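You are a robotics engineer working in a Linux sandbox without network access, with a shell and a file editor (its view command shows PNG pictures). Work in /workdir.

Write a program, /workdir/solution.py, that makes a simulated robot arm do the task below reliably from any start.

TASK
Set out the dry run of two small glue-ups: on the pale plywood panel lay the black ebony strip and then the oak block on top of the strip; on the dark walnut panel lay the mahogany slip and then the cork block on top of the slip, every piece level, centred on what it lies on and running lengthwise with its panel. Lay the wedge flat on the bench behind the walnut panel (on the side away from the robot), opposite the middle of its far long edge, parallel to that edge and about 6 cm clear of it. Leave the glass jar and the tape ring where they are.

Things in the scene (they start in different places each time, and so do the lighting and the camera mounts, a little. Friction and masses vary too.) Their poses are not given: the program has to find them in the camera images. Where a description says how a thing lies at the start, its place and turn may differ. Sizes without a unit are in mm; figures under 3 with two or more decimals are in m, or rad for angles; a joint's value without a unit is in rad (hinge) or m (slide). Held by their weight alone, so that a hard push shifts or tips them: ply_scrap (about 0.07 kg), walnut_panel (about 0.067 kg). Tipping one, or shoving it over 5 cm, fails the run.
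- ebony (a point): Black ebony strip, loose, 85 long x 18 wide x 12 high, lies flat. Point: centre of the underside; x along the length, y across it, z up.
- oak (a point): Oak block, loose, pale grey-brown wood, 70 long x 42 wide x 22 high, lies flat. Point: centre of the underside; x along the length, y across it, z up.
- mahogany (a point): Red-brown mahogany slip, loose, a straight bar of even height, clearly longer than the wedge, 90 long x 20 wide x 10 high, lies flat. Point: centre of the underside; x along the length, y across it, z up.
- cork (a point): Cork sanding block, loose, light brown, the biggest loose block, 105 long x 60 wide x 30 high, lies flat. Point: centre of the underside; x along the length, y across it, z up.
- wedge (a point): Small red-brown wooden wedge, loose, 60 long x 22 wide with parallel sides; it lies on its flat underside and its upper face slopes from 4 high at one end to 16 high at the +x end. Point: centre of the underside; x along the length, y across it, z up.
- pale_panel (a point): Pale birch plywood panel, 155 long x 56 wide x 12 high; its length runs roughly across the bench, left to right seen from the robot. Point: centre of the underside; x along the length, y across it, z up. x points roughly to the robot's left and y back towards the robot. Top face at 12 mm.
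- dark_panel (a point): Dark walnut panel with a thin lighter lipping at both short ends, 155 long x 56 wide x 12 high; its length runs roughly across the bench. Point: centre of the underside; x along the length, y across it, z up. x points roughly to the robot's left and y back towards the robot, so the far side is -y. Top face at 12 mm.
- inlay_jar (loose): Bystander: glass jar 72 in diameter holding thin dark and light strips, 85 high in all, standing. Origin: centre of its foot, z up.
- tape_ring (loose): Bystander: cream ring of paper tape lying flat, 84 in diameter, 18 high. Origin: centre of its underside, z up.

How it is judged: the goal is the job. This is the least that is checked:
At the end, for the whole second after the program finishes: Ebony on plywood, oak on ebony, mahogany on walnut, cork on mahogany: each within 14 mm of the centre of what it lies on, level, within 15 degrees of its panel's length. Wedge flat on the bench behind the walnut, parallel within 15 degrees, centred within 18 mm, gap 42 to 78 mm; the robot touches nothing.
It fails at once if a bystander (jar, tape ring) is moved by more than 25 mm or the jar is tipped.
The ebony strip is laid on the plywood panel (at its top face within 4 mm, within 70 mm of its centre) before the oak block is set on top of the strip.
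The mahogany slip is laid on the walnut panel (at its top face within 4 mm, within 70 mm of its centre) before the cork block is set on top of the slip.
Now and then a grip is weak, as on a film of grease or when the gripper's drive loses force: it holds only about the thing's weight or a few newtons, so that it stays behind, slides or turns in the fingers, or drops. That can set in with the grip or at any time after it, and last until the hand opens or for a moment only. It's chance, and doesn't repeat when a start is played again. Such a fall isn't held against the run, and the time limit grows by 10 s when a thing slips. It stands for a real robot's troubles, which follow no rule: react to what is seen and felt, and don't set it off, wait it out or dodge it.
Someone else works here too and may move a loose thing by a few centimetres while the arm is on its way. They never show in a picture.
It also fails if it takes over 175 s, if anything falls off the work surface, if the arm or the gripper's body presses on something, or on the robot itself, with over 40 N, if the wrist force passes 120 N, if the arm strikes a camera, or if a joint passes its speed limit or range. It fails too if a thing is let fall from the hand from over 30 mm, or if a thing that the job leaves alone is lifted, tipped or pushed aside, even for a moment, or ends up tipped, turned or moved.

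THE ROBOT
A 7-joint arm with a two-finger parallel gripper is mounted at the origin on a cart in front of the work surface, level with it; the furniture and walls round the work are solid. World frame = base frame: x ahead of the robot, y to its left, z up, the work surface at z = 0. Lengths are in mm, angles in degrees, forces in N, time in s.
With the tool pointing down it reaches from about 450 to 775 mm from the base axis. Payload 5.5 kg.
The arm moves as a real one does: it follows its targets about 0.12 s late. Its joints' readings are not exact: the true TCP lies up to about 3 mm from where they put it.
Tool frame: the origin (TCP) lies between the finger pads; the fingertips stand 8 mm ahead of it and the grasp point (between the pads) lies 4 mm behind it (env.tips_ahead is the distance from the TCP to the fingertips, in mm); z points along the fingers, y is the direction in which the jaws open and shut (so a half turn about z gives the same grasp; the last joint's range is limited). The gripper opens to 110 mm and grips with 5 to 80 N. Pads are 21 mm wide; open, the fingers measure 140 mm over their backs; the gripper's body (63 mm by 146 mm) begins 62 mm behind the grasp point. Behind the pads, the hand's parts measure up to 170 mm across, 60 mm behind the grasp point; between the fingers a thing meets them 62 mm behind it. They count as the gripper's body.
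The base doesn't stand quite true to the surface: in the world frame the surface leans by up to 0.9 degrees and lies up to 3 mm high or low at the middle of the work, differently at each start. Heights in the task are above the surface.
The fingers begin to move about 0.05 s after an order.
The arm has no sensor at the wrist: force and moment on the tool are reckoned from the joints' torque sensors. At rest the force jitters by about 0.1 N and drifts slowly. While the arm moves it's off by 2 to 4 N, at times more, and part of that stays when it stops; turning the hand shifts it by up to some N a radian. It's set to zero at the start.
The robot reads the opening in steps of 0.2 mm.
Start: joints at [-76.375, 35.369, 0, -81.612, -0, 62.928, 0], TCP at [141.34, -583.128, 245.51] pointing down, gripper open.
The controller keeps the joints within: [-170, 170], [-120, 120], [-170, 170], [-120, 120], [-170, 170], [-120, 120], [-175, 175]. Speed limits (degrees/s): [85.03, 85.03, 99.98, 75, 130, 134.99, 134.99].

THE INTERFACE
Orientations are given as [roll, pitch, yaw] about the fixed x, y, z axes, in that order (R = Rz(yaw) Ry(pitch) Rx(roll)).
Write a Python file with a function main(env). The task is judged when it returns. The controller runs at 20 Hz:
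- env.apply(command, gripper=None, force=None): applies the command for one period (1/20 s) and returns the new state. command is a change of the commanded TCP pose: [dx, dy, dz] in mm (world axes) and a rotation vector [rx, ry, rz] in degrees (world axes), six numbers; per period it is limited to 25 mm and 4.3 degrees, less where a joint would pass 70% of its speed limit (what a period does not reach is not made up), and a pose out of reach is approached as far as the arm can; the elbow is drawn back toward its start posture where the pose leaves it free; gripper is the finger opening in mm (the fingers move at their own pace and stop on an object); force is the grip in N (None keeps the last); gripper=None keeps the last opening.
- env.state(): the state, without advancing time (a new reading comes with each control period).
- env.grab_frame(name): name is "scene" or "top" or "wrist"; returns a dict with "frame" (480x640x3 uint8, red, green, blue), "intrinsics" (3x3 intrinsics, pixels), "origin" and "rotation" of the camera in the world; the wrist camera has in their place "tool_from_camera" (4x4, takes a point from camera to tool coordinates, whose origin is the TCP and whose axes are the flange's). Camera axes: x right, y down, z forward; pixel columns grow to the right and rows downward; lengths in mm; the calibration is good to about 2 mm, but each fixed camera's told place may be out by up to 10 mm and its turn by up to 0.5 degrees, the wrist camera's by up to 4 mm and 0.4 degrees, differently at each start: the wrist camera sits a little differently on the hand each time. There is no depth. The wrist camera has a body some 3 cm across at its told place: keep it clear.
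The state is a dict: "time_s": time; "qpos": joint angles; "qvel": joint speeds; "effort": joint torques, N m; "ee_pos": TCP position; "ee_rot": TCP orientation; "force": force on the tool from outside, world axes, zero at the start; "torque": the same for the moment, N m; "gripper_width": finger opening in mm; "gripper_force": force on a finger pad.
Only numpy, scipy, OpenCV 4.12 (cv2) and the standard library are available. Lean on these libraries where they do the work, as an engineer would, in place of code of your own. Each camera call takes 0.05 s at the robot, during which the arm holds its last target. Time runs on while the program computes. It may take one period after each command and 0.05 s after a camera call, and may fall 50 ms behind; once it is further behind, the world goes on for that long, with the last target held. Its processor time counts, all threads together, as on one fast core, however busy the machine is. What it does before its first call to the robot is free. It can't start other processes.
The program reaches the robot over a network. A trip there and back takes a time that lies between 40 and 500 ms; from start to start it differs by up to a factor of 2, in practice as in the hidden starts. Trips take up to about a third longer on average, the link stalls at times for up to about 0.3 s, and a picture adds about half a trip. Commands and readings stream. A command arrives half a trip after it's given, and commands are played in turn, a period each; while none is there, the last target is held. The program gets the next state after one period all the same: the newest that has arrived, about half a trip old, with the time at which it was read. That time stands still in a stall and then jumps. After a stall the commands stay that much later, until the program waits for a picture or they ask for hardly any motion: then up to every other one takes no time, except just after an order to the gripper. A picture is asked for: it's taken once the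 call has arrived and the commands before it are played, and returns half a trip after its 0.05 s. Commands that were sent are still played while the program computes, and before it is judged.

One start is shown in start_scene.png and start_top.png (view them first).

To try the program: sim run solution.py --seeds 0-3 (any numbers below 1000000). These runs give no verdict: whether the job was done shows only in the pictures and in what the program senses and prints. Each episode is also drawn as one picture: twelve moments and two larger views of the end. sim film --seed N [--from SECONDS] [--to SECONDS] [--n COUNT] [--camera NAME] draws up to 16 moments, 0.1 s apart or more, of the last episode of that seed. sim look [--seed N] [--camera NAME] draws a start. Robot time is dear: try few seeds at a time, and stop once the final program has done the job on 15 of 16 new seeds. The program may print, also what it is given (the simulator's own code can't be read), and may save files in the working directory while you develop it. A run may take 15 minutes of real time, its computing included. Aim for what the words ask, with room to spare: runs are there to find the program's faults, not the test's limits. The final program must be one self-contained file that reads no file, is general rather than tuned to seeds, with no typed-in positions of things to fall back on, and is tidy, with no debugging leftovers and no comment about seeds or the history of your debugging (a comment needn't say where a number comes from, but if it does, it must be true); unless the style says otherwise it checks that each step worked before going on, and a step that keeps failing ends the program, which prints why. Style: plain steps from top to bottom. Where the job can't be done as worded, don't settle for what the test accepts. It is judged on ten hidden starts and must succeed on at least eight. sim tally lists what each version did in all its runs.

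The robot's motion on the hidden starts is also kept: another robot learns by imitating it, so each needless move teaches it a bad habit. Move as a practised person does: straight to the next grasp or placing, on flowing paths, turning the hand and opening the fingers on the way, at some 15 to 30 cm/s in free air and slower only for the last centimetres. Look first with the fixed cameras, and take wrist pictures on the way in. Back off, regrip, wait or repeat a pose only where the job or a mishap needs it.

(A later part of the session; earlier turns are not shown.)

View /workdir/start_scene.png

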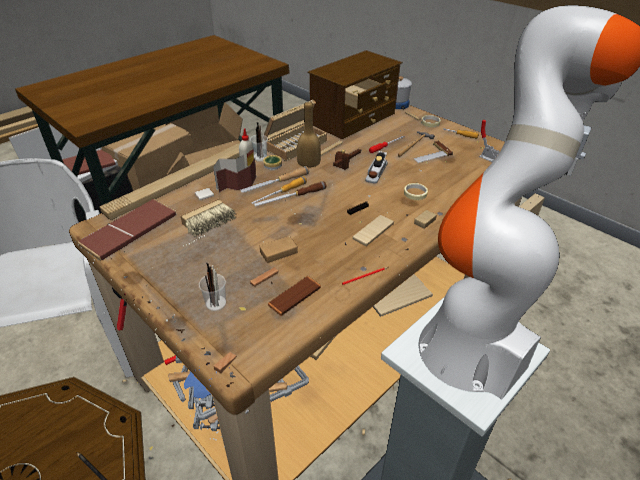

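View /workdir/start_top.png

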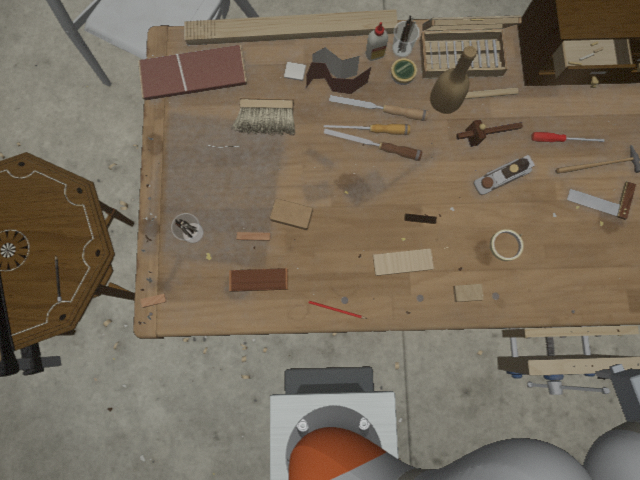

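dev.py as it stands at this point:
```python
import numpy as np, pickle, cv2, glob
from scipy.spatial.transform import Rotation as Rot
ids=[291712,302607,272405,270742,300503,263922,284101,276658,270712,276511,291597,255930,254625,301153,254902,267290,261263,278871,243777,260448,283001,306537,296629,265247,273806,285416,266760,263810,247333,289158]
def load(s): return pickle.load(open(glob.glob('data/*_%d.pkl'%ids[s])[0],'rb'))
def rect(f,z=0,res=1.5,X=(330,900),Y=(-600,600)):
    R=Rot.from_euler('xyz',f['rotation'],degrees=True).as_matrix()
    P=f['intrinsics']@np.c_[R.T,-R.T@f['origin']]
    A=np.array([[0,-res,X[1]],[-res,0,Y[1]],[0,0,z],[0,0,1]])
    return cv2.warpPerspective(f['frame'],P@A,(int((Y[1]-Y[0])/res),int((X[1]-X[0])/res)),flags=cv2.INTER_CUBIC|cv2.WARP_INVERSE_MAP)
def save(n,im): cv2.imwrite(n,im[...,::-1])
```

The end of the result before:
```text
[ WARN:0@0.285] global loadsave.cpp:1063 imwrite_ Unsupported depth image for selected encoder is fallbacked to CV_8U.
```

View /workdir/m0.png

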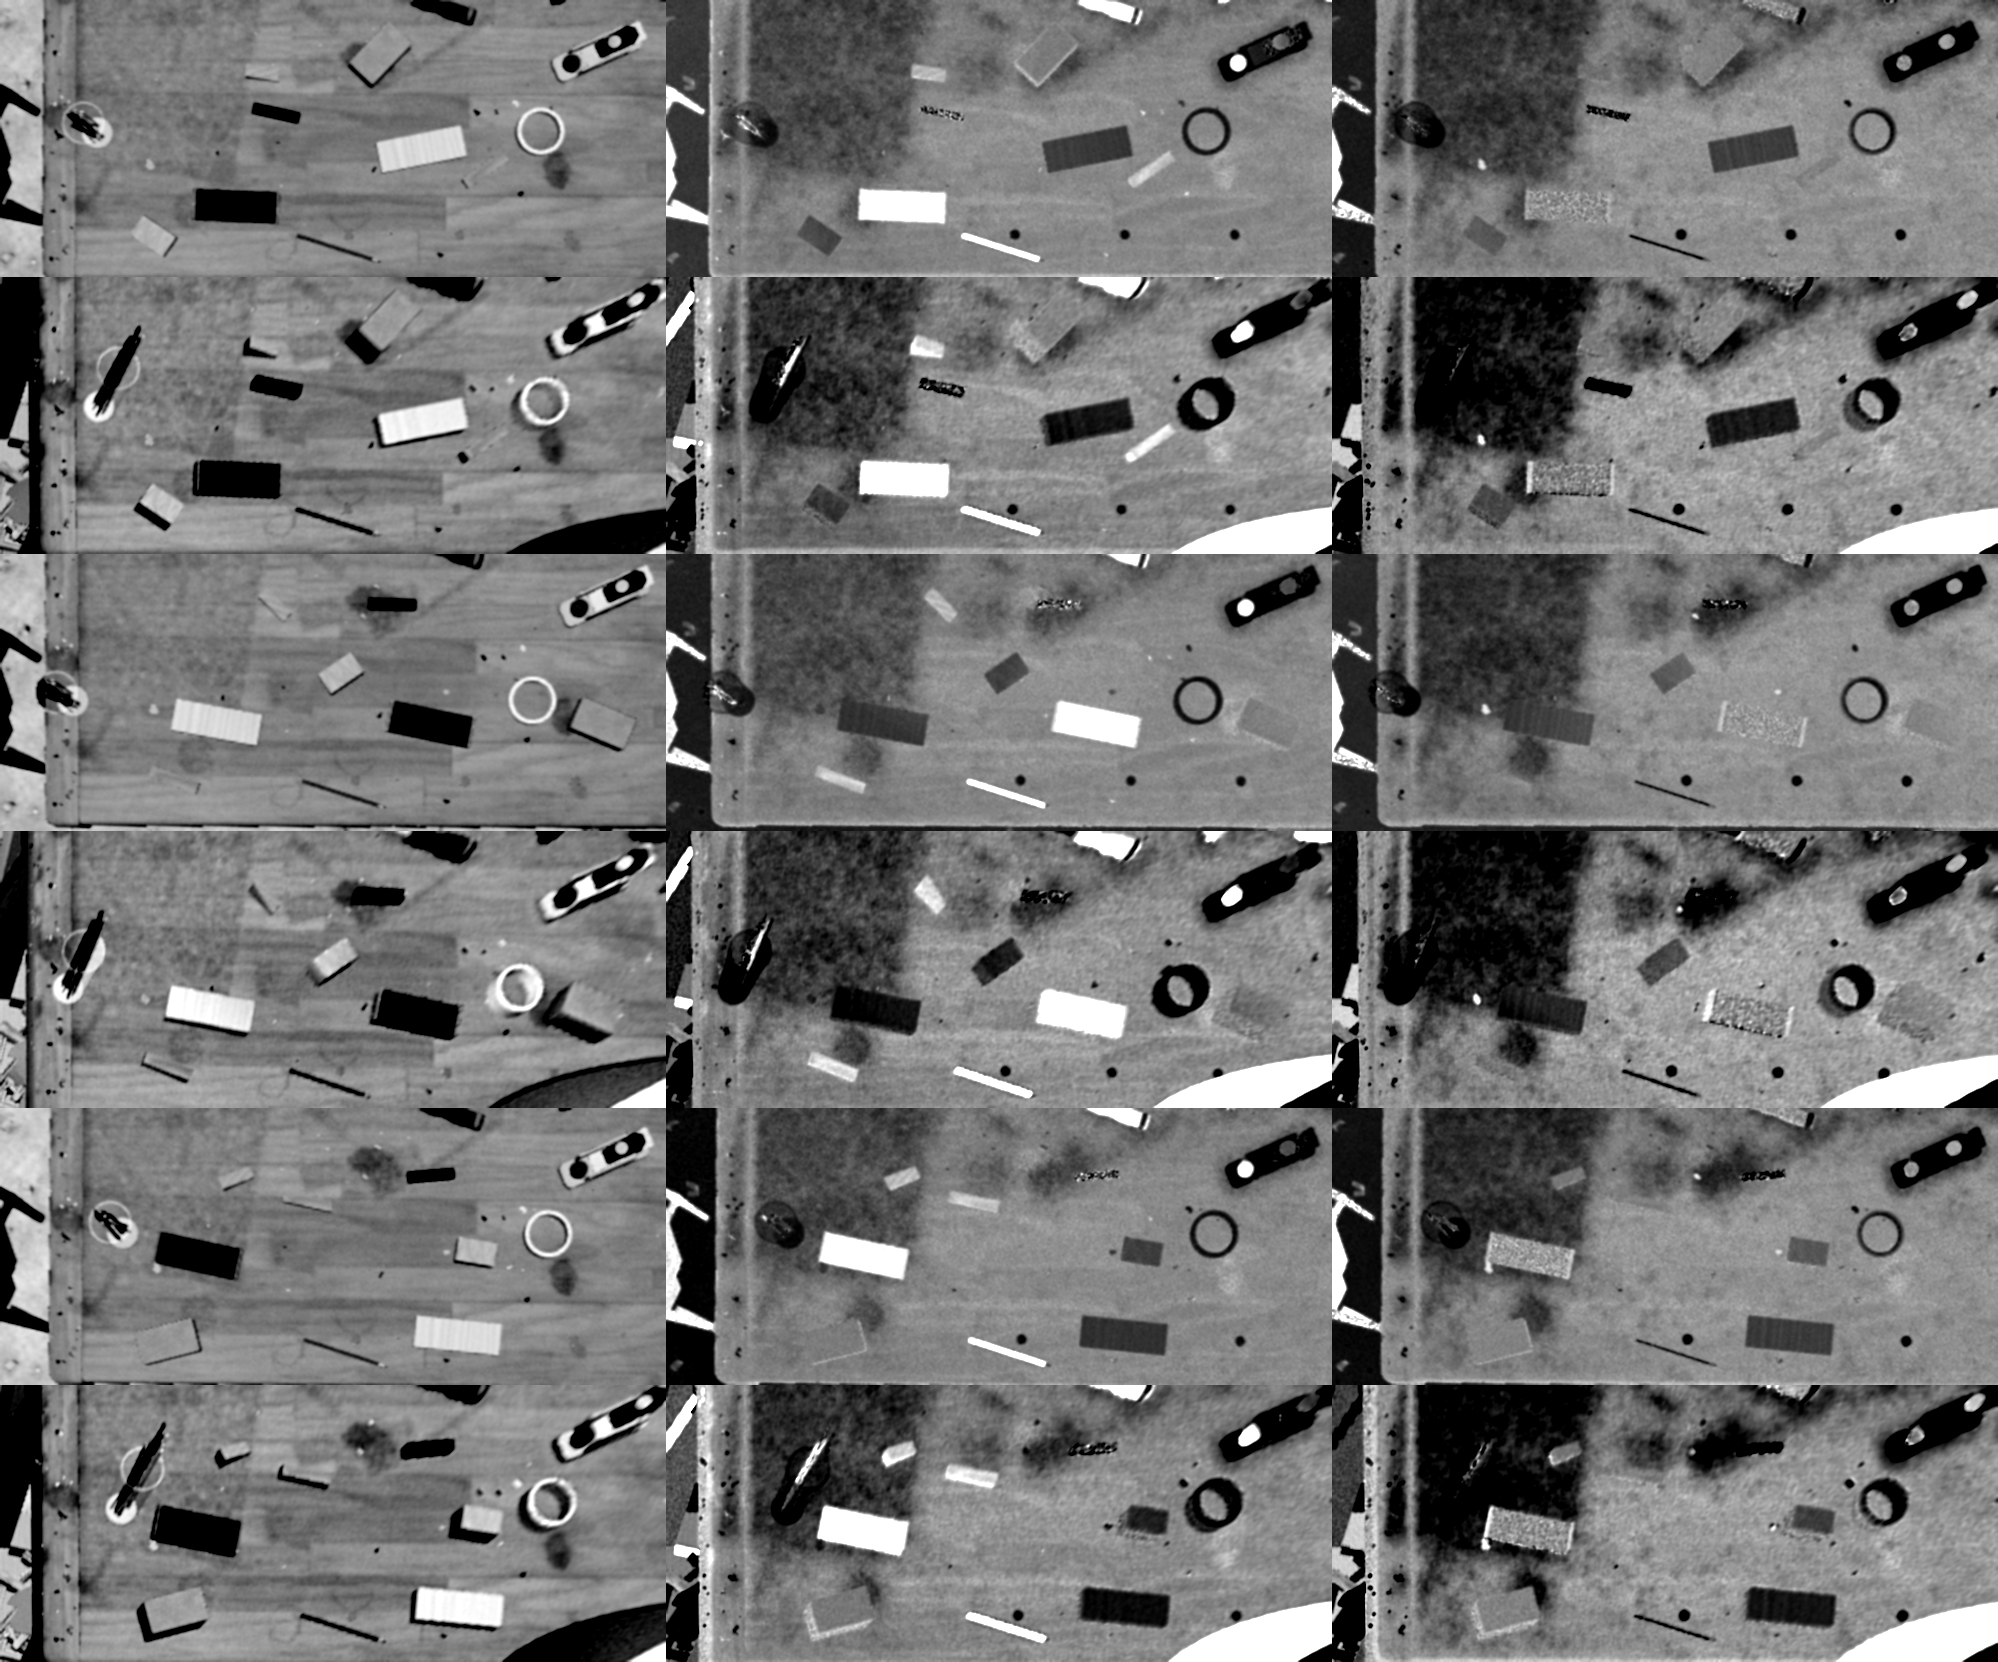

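```bash
cd /workdir; cat > p1.py <<'E'
from dev import *
import time
S=dict(pale=(155,56,12,(.33,-.07,-.12)),dark=(155,56,12,(-.6,.25,-.05)),ebony=(85,18,12,(-1.3,-.15,-.25)),mahogany=(90,20,10,(.07,.08,0)),wedge=(60,22,10,(.07,.08,0)),oak=(70,42,22,(.1,-.07,-.05)),cork=(105,60,30,(.03,0,0)))
def feat(fr):
    g=np.log(fr.astype(np.float32)+12)
    return cv2.transform(g,np.array([[1/3,1/3,1/3],[1,-1,0],[0,1,-1]],np.float32))
def Pm(f):
    R=Rot.from_euler('xyz',f['rotation'],degrees=True).as_matrix()
    return f['intrinsics']@np.c_[R.T,-R.T@f['origin']]
def plan(F,P,lo,hi,z,res):
    A=np.array([[res,0,lo[0]],[0,res,lo[1]],[0,0,z],[0,0,1]])
    return cv2.warpPerspective(F,P@A,tuple(int(v) for v in (np.array(hi)-lo)/res),flags=cv2.INTER_LINEAR|cv2.WARP_INVERSE_MAP)
def volume(F,P,name,lo,hi,res,angs):
    L,W,H,col=S[name]
    m=int(np.hypot(L,W)/2/res)+2
    im=plan(F,P,np.array(lo)-m*res,np.array(hi)+m*res,H,res)
    im=cv2.GaussianBlur(im,(0,0),.7)
    w=np.float32([1,2.5,1.2])
    gx=cv2.Sobel(im,-1,1,0,scale=1/4)*w;gy=cv2.Sobel(im,-1,0,1,scale=1/4)*w
    one=np.ones((1,3),np.float32)
    xx,xy,yy=[cv2.transform(a,one) for a in (gx*gx,gx*gy,gy*gy)]
    tol=np.float32([.15,.04,.07])+.35*np.abs(np.float32(col))
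    C=1/(1+cv2.transform(((im-np.float32(col))/tol)**2,one)/2)
    C=cv2.blur(C,(3,3))
    def E(a):
        c,s=np.float32([np.cos(a),np.sin(a)])
        e=c*c*xx+2*c*s*xy+s*s*yy
        return np.maximum(e-1.0*(xx+yy-e),0)/(e+np.float32(.09**2))
    h,wd=C.shape
    def mean(M,pts):
        acc=np.zeros((h-2*m,wd-2*m),np.float32)
        for x,y in np.rint(pts/res).astype(int)+m: acc+=M[y:y+h-2*m,x:x+wd-2*m]
        return acc/len(pts)
    out=[]
    for a in angs:
        u=np.array([np.cos(a),np.sin(a)]);v=np.array([-u[1],u[0]])
        Eu,Ev=E(a),E(a+np.pi/2)
        tl=np.linspace(-.44,.44,8)[:,None]*L*u; tw=np.linspace(-.35,.35,4)[:,None]*W*v
        e=sum(np.sqrt(mean(Ev,tl+k*W/2*v)+.02)+np.sqrt(mean(Eu,tw+k*L/2*u)+.02) for k in(-1,1))/4
        c=mean(C,np.vstack([tl[::1]*.95+k*(W/2-5)*v*(1-2*(np.arange(8)%2))[:,None] for k in (1,)]))
        out.append(e*c)
    return np.array(out)
lo,hi=(320,-560),(760,500)
if __name__=='__main__':
  tiles=[];cols={};poses={}
  for s in range(30):
    d=load(s);t=time.process_time()
    V={}
    for c in('top','scene'):
        F=feat(d[c]['frame']);P=Pm(d[c]);F-=np.median(plan(F,P,(380,-400),(720,300),0,5).reshape(-1,3),0);V[c]=(F,P)
    angs=np.radians(np.arange(0,180,6.));res=2.5
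    im=rect(d['top'],12,2,X=(300,780),Y=(-560,560)).copy();txt=[]
    taken=None
    for n in S:
        v=volume(*V['top'],n,lo,hi,res,angs)
        b=v.max(0)
        if taken is None: taken=np.zeros(b.shape,np.uint8)
        b[taken>0]=0
        y,x=np.unravel_index(b.argmax(),b.shape);a=angs[v[:,y,x].argmax()]
        sc=b[y,x]
        L,W,H,_=S[n]
        cv2.fillConvexPoly(taken,np.int32(cv2.boxPoints(((x,y),((L+20)/res,(W+20)/res),np.degrees(a)))),1)
        b[taken>0]=0
        p=np.array(lo)+res*np.array([x,y])
        poses[s,n]=(*p,a)
        txt.append('%s %.2f/%.2f'%(n[:4],sc,b.max()))
        q=cv2.boxPoints((tuple(p),(L+8,W+8),np.degrees(a)))
        cv2.polylines(im,[np.int32(np.c_[(560-q[:,1])/2,(780-q[:,0])/2])],True,(0,255,0))
        cv2.putText(im,n[0],(int((560-p[1])/2),int((780-p[0])/2)),0,.4,(0,0,255))
        cols.setdefault(n,[]).append(np.median(plan(*V['top'],p-6,p+6,H,1).reshape(-1,3),0))
    cv2.putText(im,str(s),(0,20),0,.7,(255,255,255))
    print(s,'%.2f'%(time.process_time()-t),*txt);tiles.append(im)
  for n in S: print(n,np.percentile(cols[n],[0,50,100],axis=0).round(2).tolist())
  pickle.dump(poses,open('poses.pkl','wb'))
  for k in (0,1): save('m%d.png'%k,np.vstack([np.hstack(tiles[15*k+3*i:15*k+3*i+3]) for i in range(5)]))
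E
python3 p1.py
```

View /workdir/m0.png

View /workdir/m1.png

```text
Traceback (most recent call last):
  File "/workdir/p1.py", line 62, in <module>
    cv2.fillConvexPoly(taken,np.int32(cv2.boxPoints(((x,y),((L+20)/res,(W+20)/res),np.degrees(a)))),1)
                                      ~~~~~~~~~~~~~^^^^^^^^^^^^^^^^^^^^^^^^^^^^^^^^^^^^^^^^^^^^^^^
cv2.error: OpenCV(4.12.0) :-1: error: (-5:Bad argument) in function 'boxPoints'
> Overload resolution failed:
>  - Can't parse ''box' center point'. Sequence item with index 0 has a wrong type
>  - Can't parse ''box' center point'. Sequence item with index 0 has a wrong type
```

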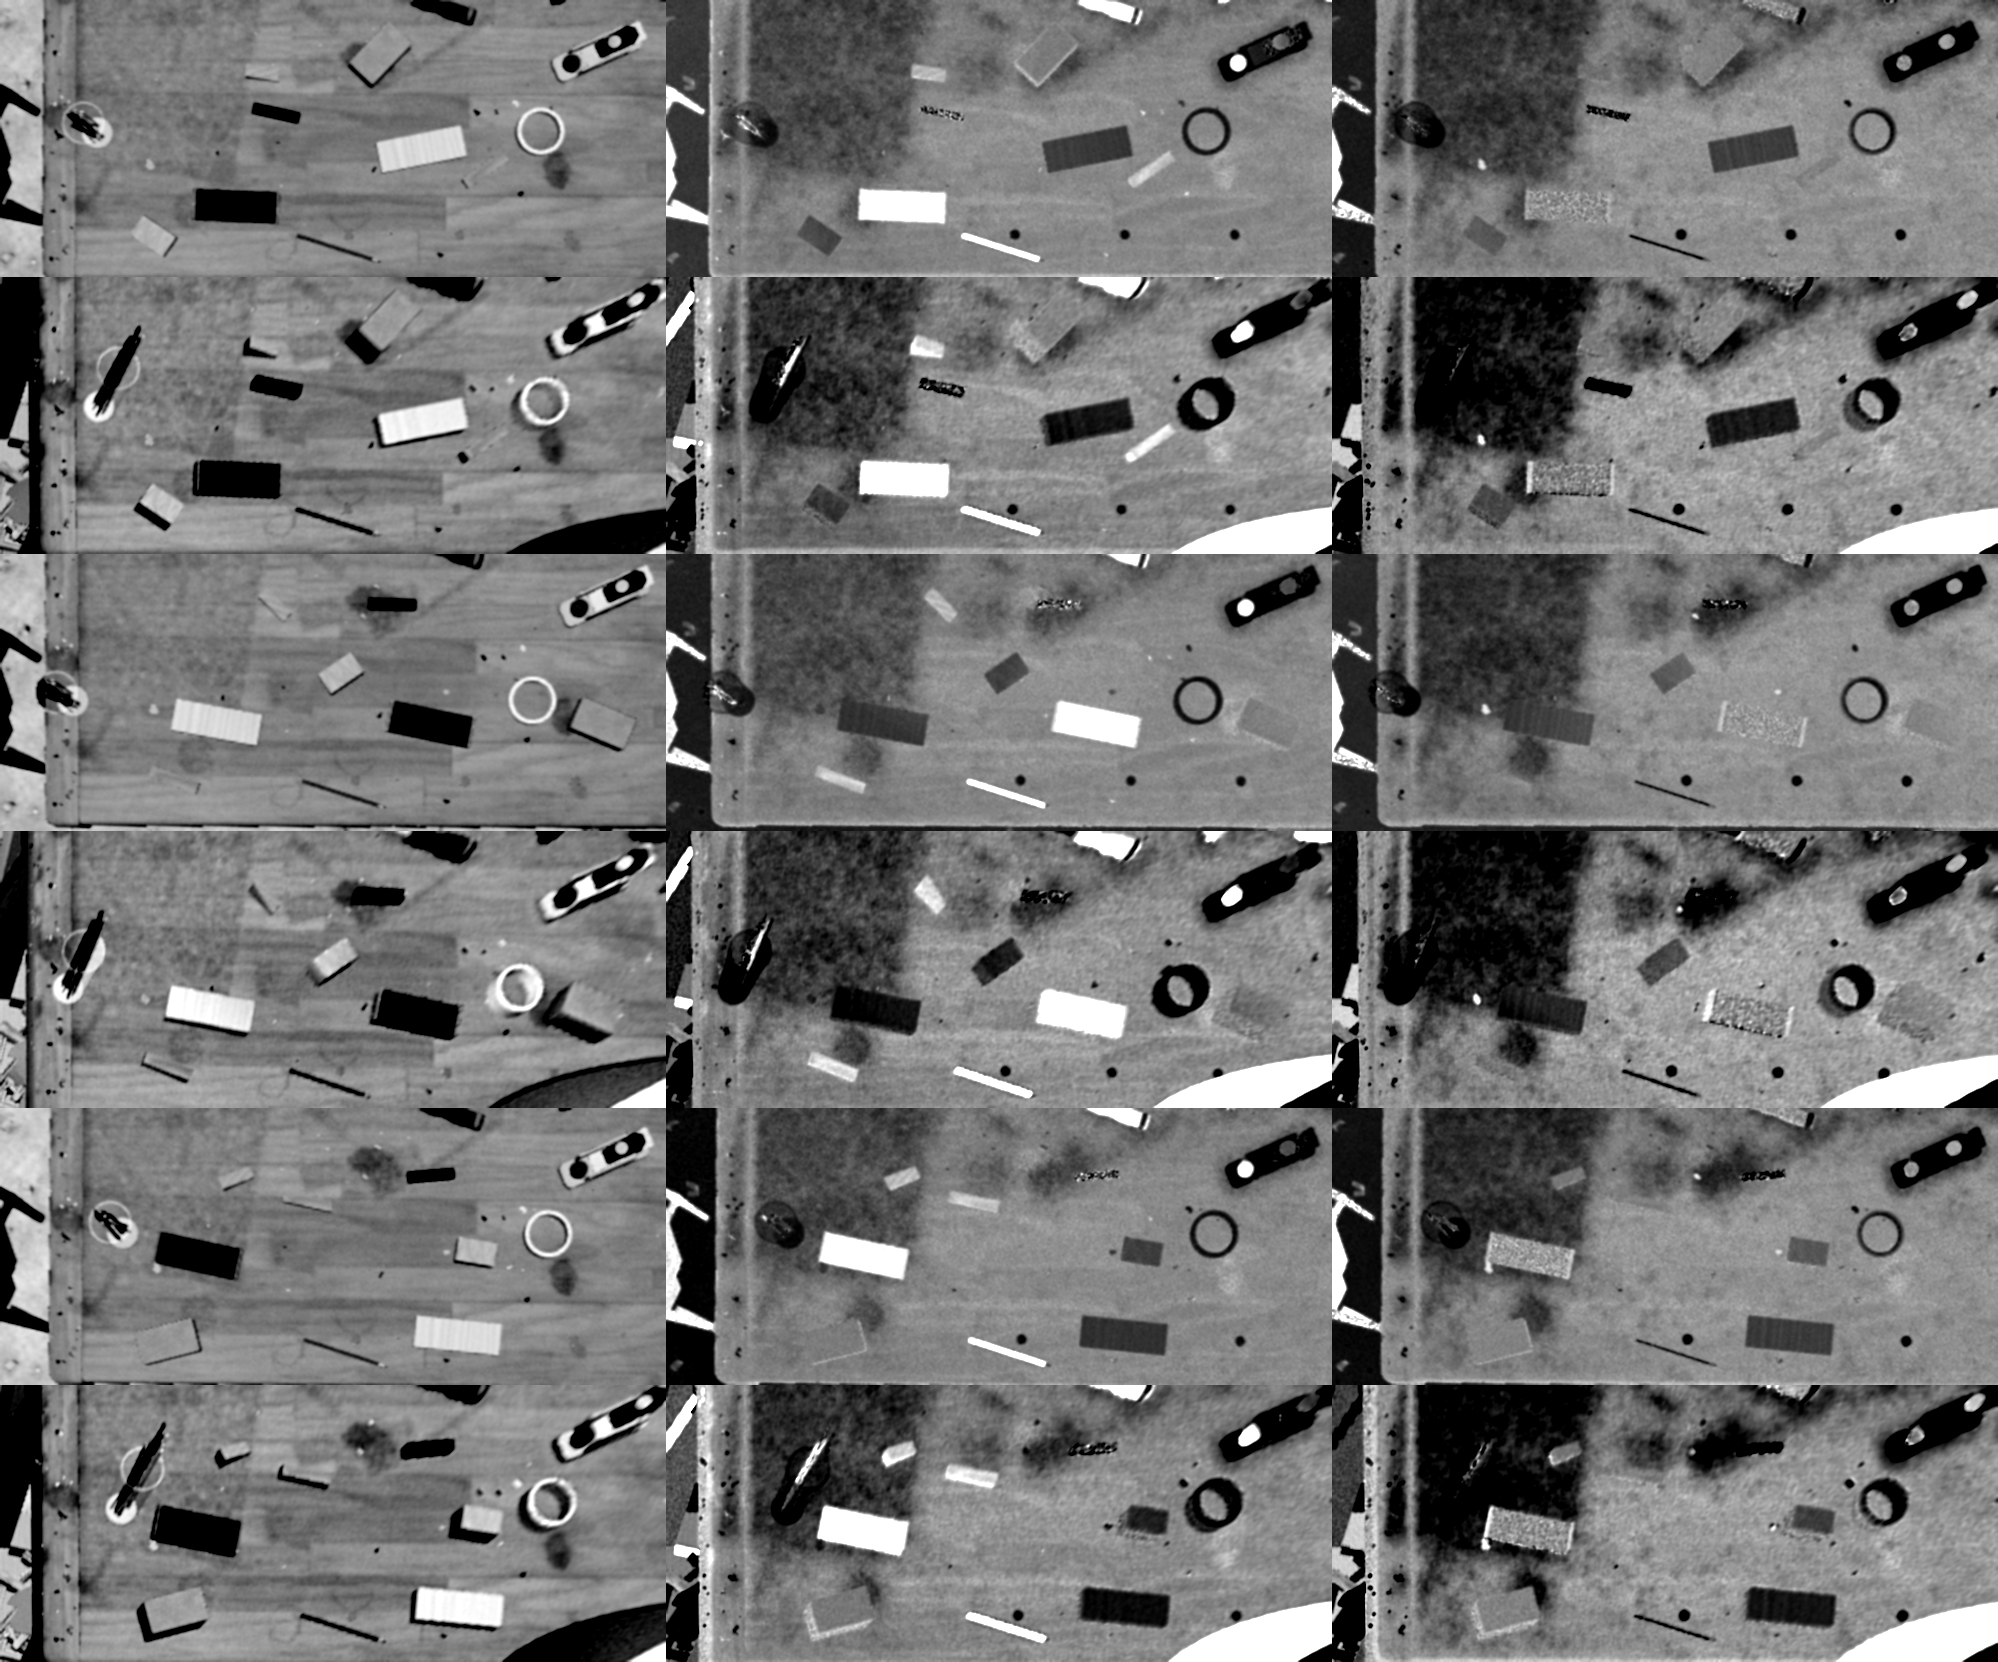

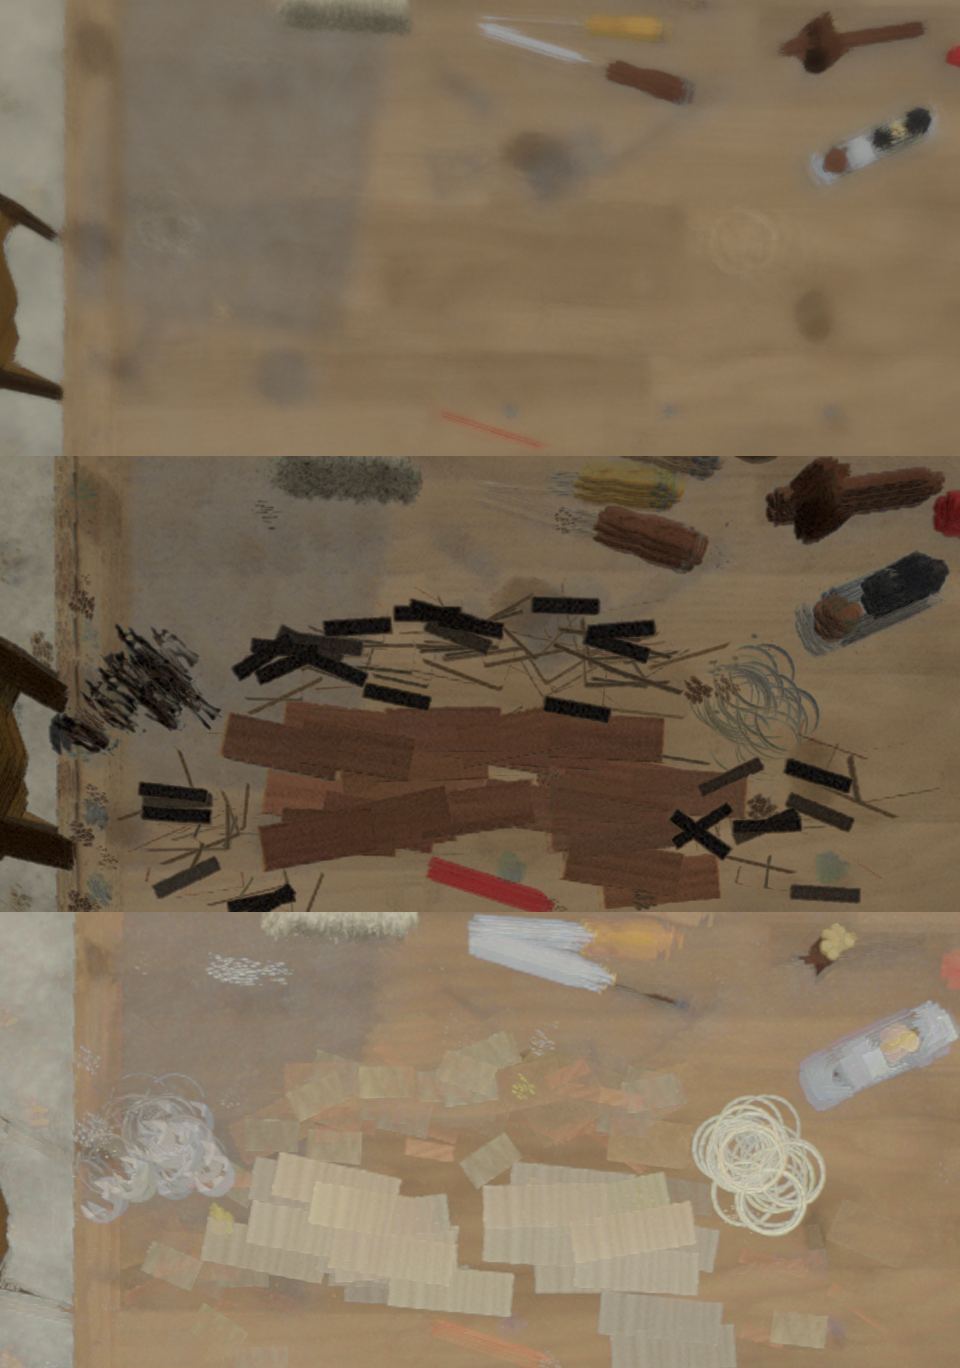

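```bash
cd /workdir; sed -i 's/boxPoints(((x,y)/boxPoints(((float(x),float(y))/' p1.py; OMP_NUM_THREADS=1 python3 p1.py
```

```text
0 0.32 pale 0.86/0.38 dark 0.58/0.20 ebon 0.47/0.40 maho 0.70/0.43 wedg 0.74/0.36 oak 0.73/0.46 cork 0.67/0.54
1 0.29 pale 0.88/0.34 dark 0.67/0.28 ebon 0.51/0.43 maho 0.71/0.47 wedg 0.62/0.41 oak 0.78/0.38 cork 0.68/0.55
2 0.29 pale 0.86/0.35 dark 0.65/0.23 ebon 0.52/0.45 maho 0.69/0.44 wedg 0.61/0.40 oak 0.86/0.43 cork 0.69/0.61
3 0.31 pale 0.83/0.32 dark 0.58/0.23 ebon 0.46/0.44 maho 0.66/0.47 wedg 0.62/0.36 oak 0.80/0.41 cork 0.77/0.54
4 0.31 pale 0.90/0.33 dark 0.64/0.24 ebon 0.47/0.44 maho 0.75/0.49 wedg 0.69/0.36 oak 0.73/0.46 cork 0.56/0.54
5 0.31 pale 0.88/0.36 dark 0.61/0.22 ebon 0.56/0.44 maho 0.69/0.46 wedg 0.73/0.35 oak 0.84/0.39 cork 0.59/0.58
6 0.32 pale 0.86/0.33 dark 0.44/0.20 ebon 0.41/0.32 maho 0.70/0.47 wedg 0.70/0.35 oak 0.81/0.44 cork 0.71/0.56
7 0.30 pale 0.90/0.33 dark 0.61/0.26 ebon 0.51/0.44 maho 0.73/0.49 wedg 0.63/0.38 oak 0.82/0.42 cork 0.65/0.59
8 0.30 pale 0.88/0.42 dark 0.69/0.25 ebon 0.54/0.45 maho 0.67/0.49 wedg 0.66/0.38 oak 0.81/0.42 cork 0.64/0.55
9 0.31 pale 0.88/0.34 dark 0.73/0.26 ebon 0.50/0.45 maho 0.72/0.42 wedg 0.72/0.36 oak 0.81/0.39 cork 0.68/0.60
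10 0.32 pale 0.81/0.36 dark 0.60/0.22 ebon 0.43/0.35 maho 0.65/0.42 wedg 0.57/0.38 oak 0.76/0.42 cork 0.74/0.52
11 0.32 pale 0.86/0.32 dark 0.53/0.20 ebon 0.51/0.43 maho 0.71/0.48 wedg 0.70/0.37 oak 0.77/0.40 cork 0.62/0.58
12 0.35 pale 0.86/0.36 dark 0.57/0.21 ebon 0.56/0.44 maho 0.72/0.48 wedg 0.65/0.36 oak 0.76/0.43 cork 0.61/0.56
13 0.33 pale 0.88/0.33 dark 0.59/0.21 ebon 0.33/0.30 maho 0.68/0.44 wedg 0.67/0.36 oak 0.81/0.40 cork 0.68/0.55
14 0.34 pale 0.83/0.35 dark 0.50/0.24 ebon 0.45/0.43 maho 0.81/0.45 wedg 0.61/0.38 oak 0.80/0.39 cork 0.60/0.53
15 0.33 pale 0.88/0.42 dark 0.53/0.22 ebon 0.37/0.33 maho 0.71/0.46 wedg 0.64/0.38 oak 0.83/0.42 cork 0.71/0.54
16 0.32 pale 0.86/0.33 dark 0.54/0.20 ebon 0.53/0.44 maho 0.73/0.46 wedg 0.65/0.38 oak 0.77/0.43 cork 0.73/0.55
17 0.32 pale 0.81/0.34 dark 0.49/0.20 ebon 0.34/0.32 maho 0.66/0.45 wedg 0.68/0.37 oak 0.80/0.43 cork 0.67/0.57
18 0.33 pale 0.87/0.34 dark 0.61/0.24 ebon 0.47/0.43 maho 0.73/0.53 wedg 0.78/0.41 oak 0.80/0.42 cork 0.72/0.51
19 0.31 pale 0.87/0.34 dark 0.65/0.22 ebon 0.52/0.44 maho 0.70/0.51 wedg 0.58/0.37 oak 0.80/0.43 cork 0.75/0.56
20 0.32 pale 0.82/0.35 dark 0.58/0.23 ebon 0.52/0.33 maho 0.56/0.47 wedg 0.74/0.37 oak 0.79/0.45 cork 0.71/0.53
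21 0.32 pale 0.86/0.36 dark 0.54/0.22 ebon 0.43/0.39 maho 0.70/0.45 wedg 0.74/0.39 oak 0.79/0.45 cork 0.66/0.54
22 0.31 pale 0.86/0.33 dark 0.59/0.23 ebon 0.52/0.43 maho 0.82/0.47 wedg 0.68/0.36 oak 0.82/0.39 cork 0.69/0.55
23 0.33 pale 0.76/0.37 dark 0.65/0.22 ebon 0.65/0.41 maho 0.58/0.53 wedg 0.66/0.35 oak 0.77/0.44 cork 0.53/0.53
24 0.32 pale 0.88/0.34 dark 0.70/0.24 ebon 0.43/0.36 maho 0.80/0.48 wedg 0.71/0.36 oak 0.81/0.43 cork 0.71/0.58
25 0.30 pale 0.85/0.35 dark 0.46/0.23 ebon 0.39/0.29 maho 0.74/0.45 wedg 0.68/0.36 oak 0.86/0.44 cork 0.70/0.58
26 0.30 pale 0.87/0.34 dark 0.52/0.26 ebon 0.33/0.29 maho 0.66/0.44 wedg 0.69/0.37 oak 0.76/0.45 cork 0.72/0.55
27 0.29 pale 0.85/0.37 dark 0.61/0.22 ebon 0.52/0.44 maho 0.71/0.44 wedg 0.61/0.36 oak 0.83/0.43 cork 0.65/0.54
28 0.30 pale 0.88/0.37 dark 0.58/0.26 ebon 0.56/0.45 maho 0.77/0.45 wedg 0.61/0.38 oak 0.82/0.45 cork 0.61/0.55
29 0.30 pale 0.86/0.37 dark 0.60/0.23 ebon 0.49/0.44 maho 0.67/0.50 wedg 0.71/0.39 oak 0.81/0.43 cork 0.77/0.59
pale [[0.27, -0.11, -0.11], [0.31, -0.09, -0.1], [0.33, -0.08, -0.09]]
dark [[-0.69, 0.13, -0.02], [-0.53, 0.18, 0.01], [-0.38, 0.22, 0.04]]
ebony [[-1.5, -0.09, -0.25], [-1.38, -0.06, -0.14], [0.25, -0.01, 0.04]]
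mahogany [[0.01, 0.05, -0.02], [0.05, 0.07, -0.01], [0.07, 0.08, -0.0]]
wedge [[0.06, 0.04, -0.03], [0.13, 0.05, -0.02], [0.15, 0.07, -0.01]]
oak [[0.14, -0.1, -0.07], [0.18, -0.08, -0.07], [0.2, -0.06, -0.06]]
cork [[0.04, -0.02, -0.01], [0.07, -0.01, -0.01], [0.08, -0.0, 0.01]]
```

View /workdir/m0.png

View /workdir/m1.png

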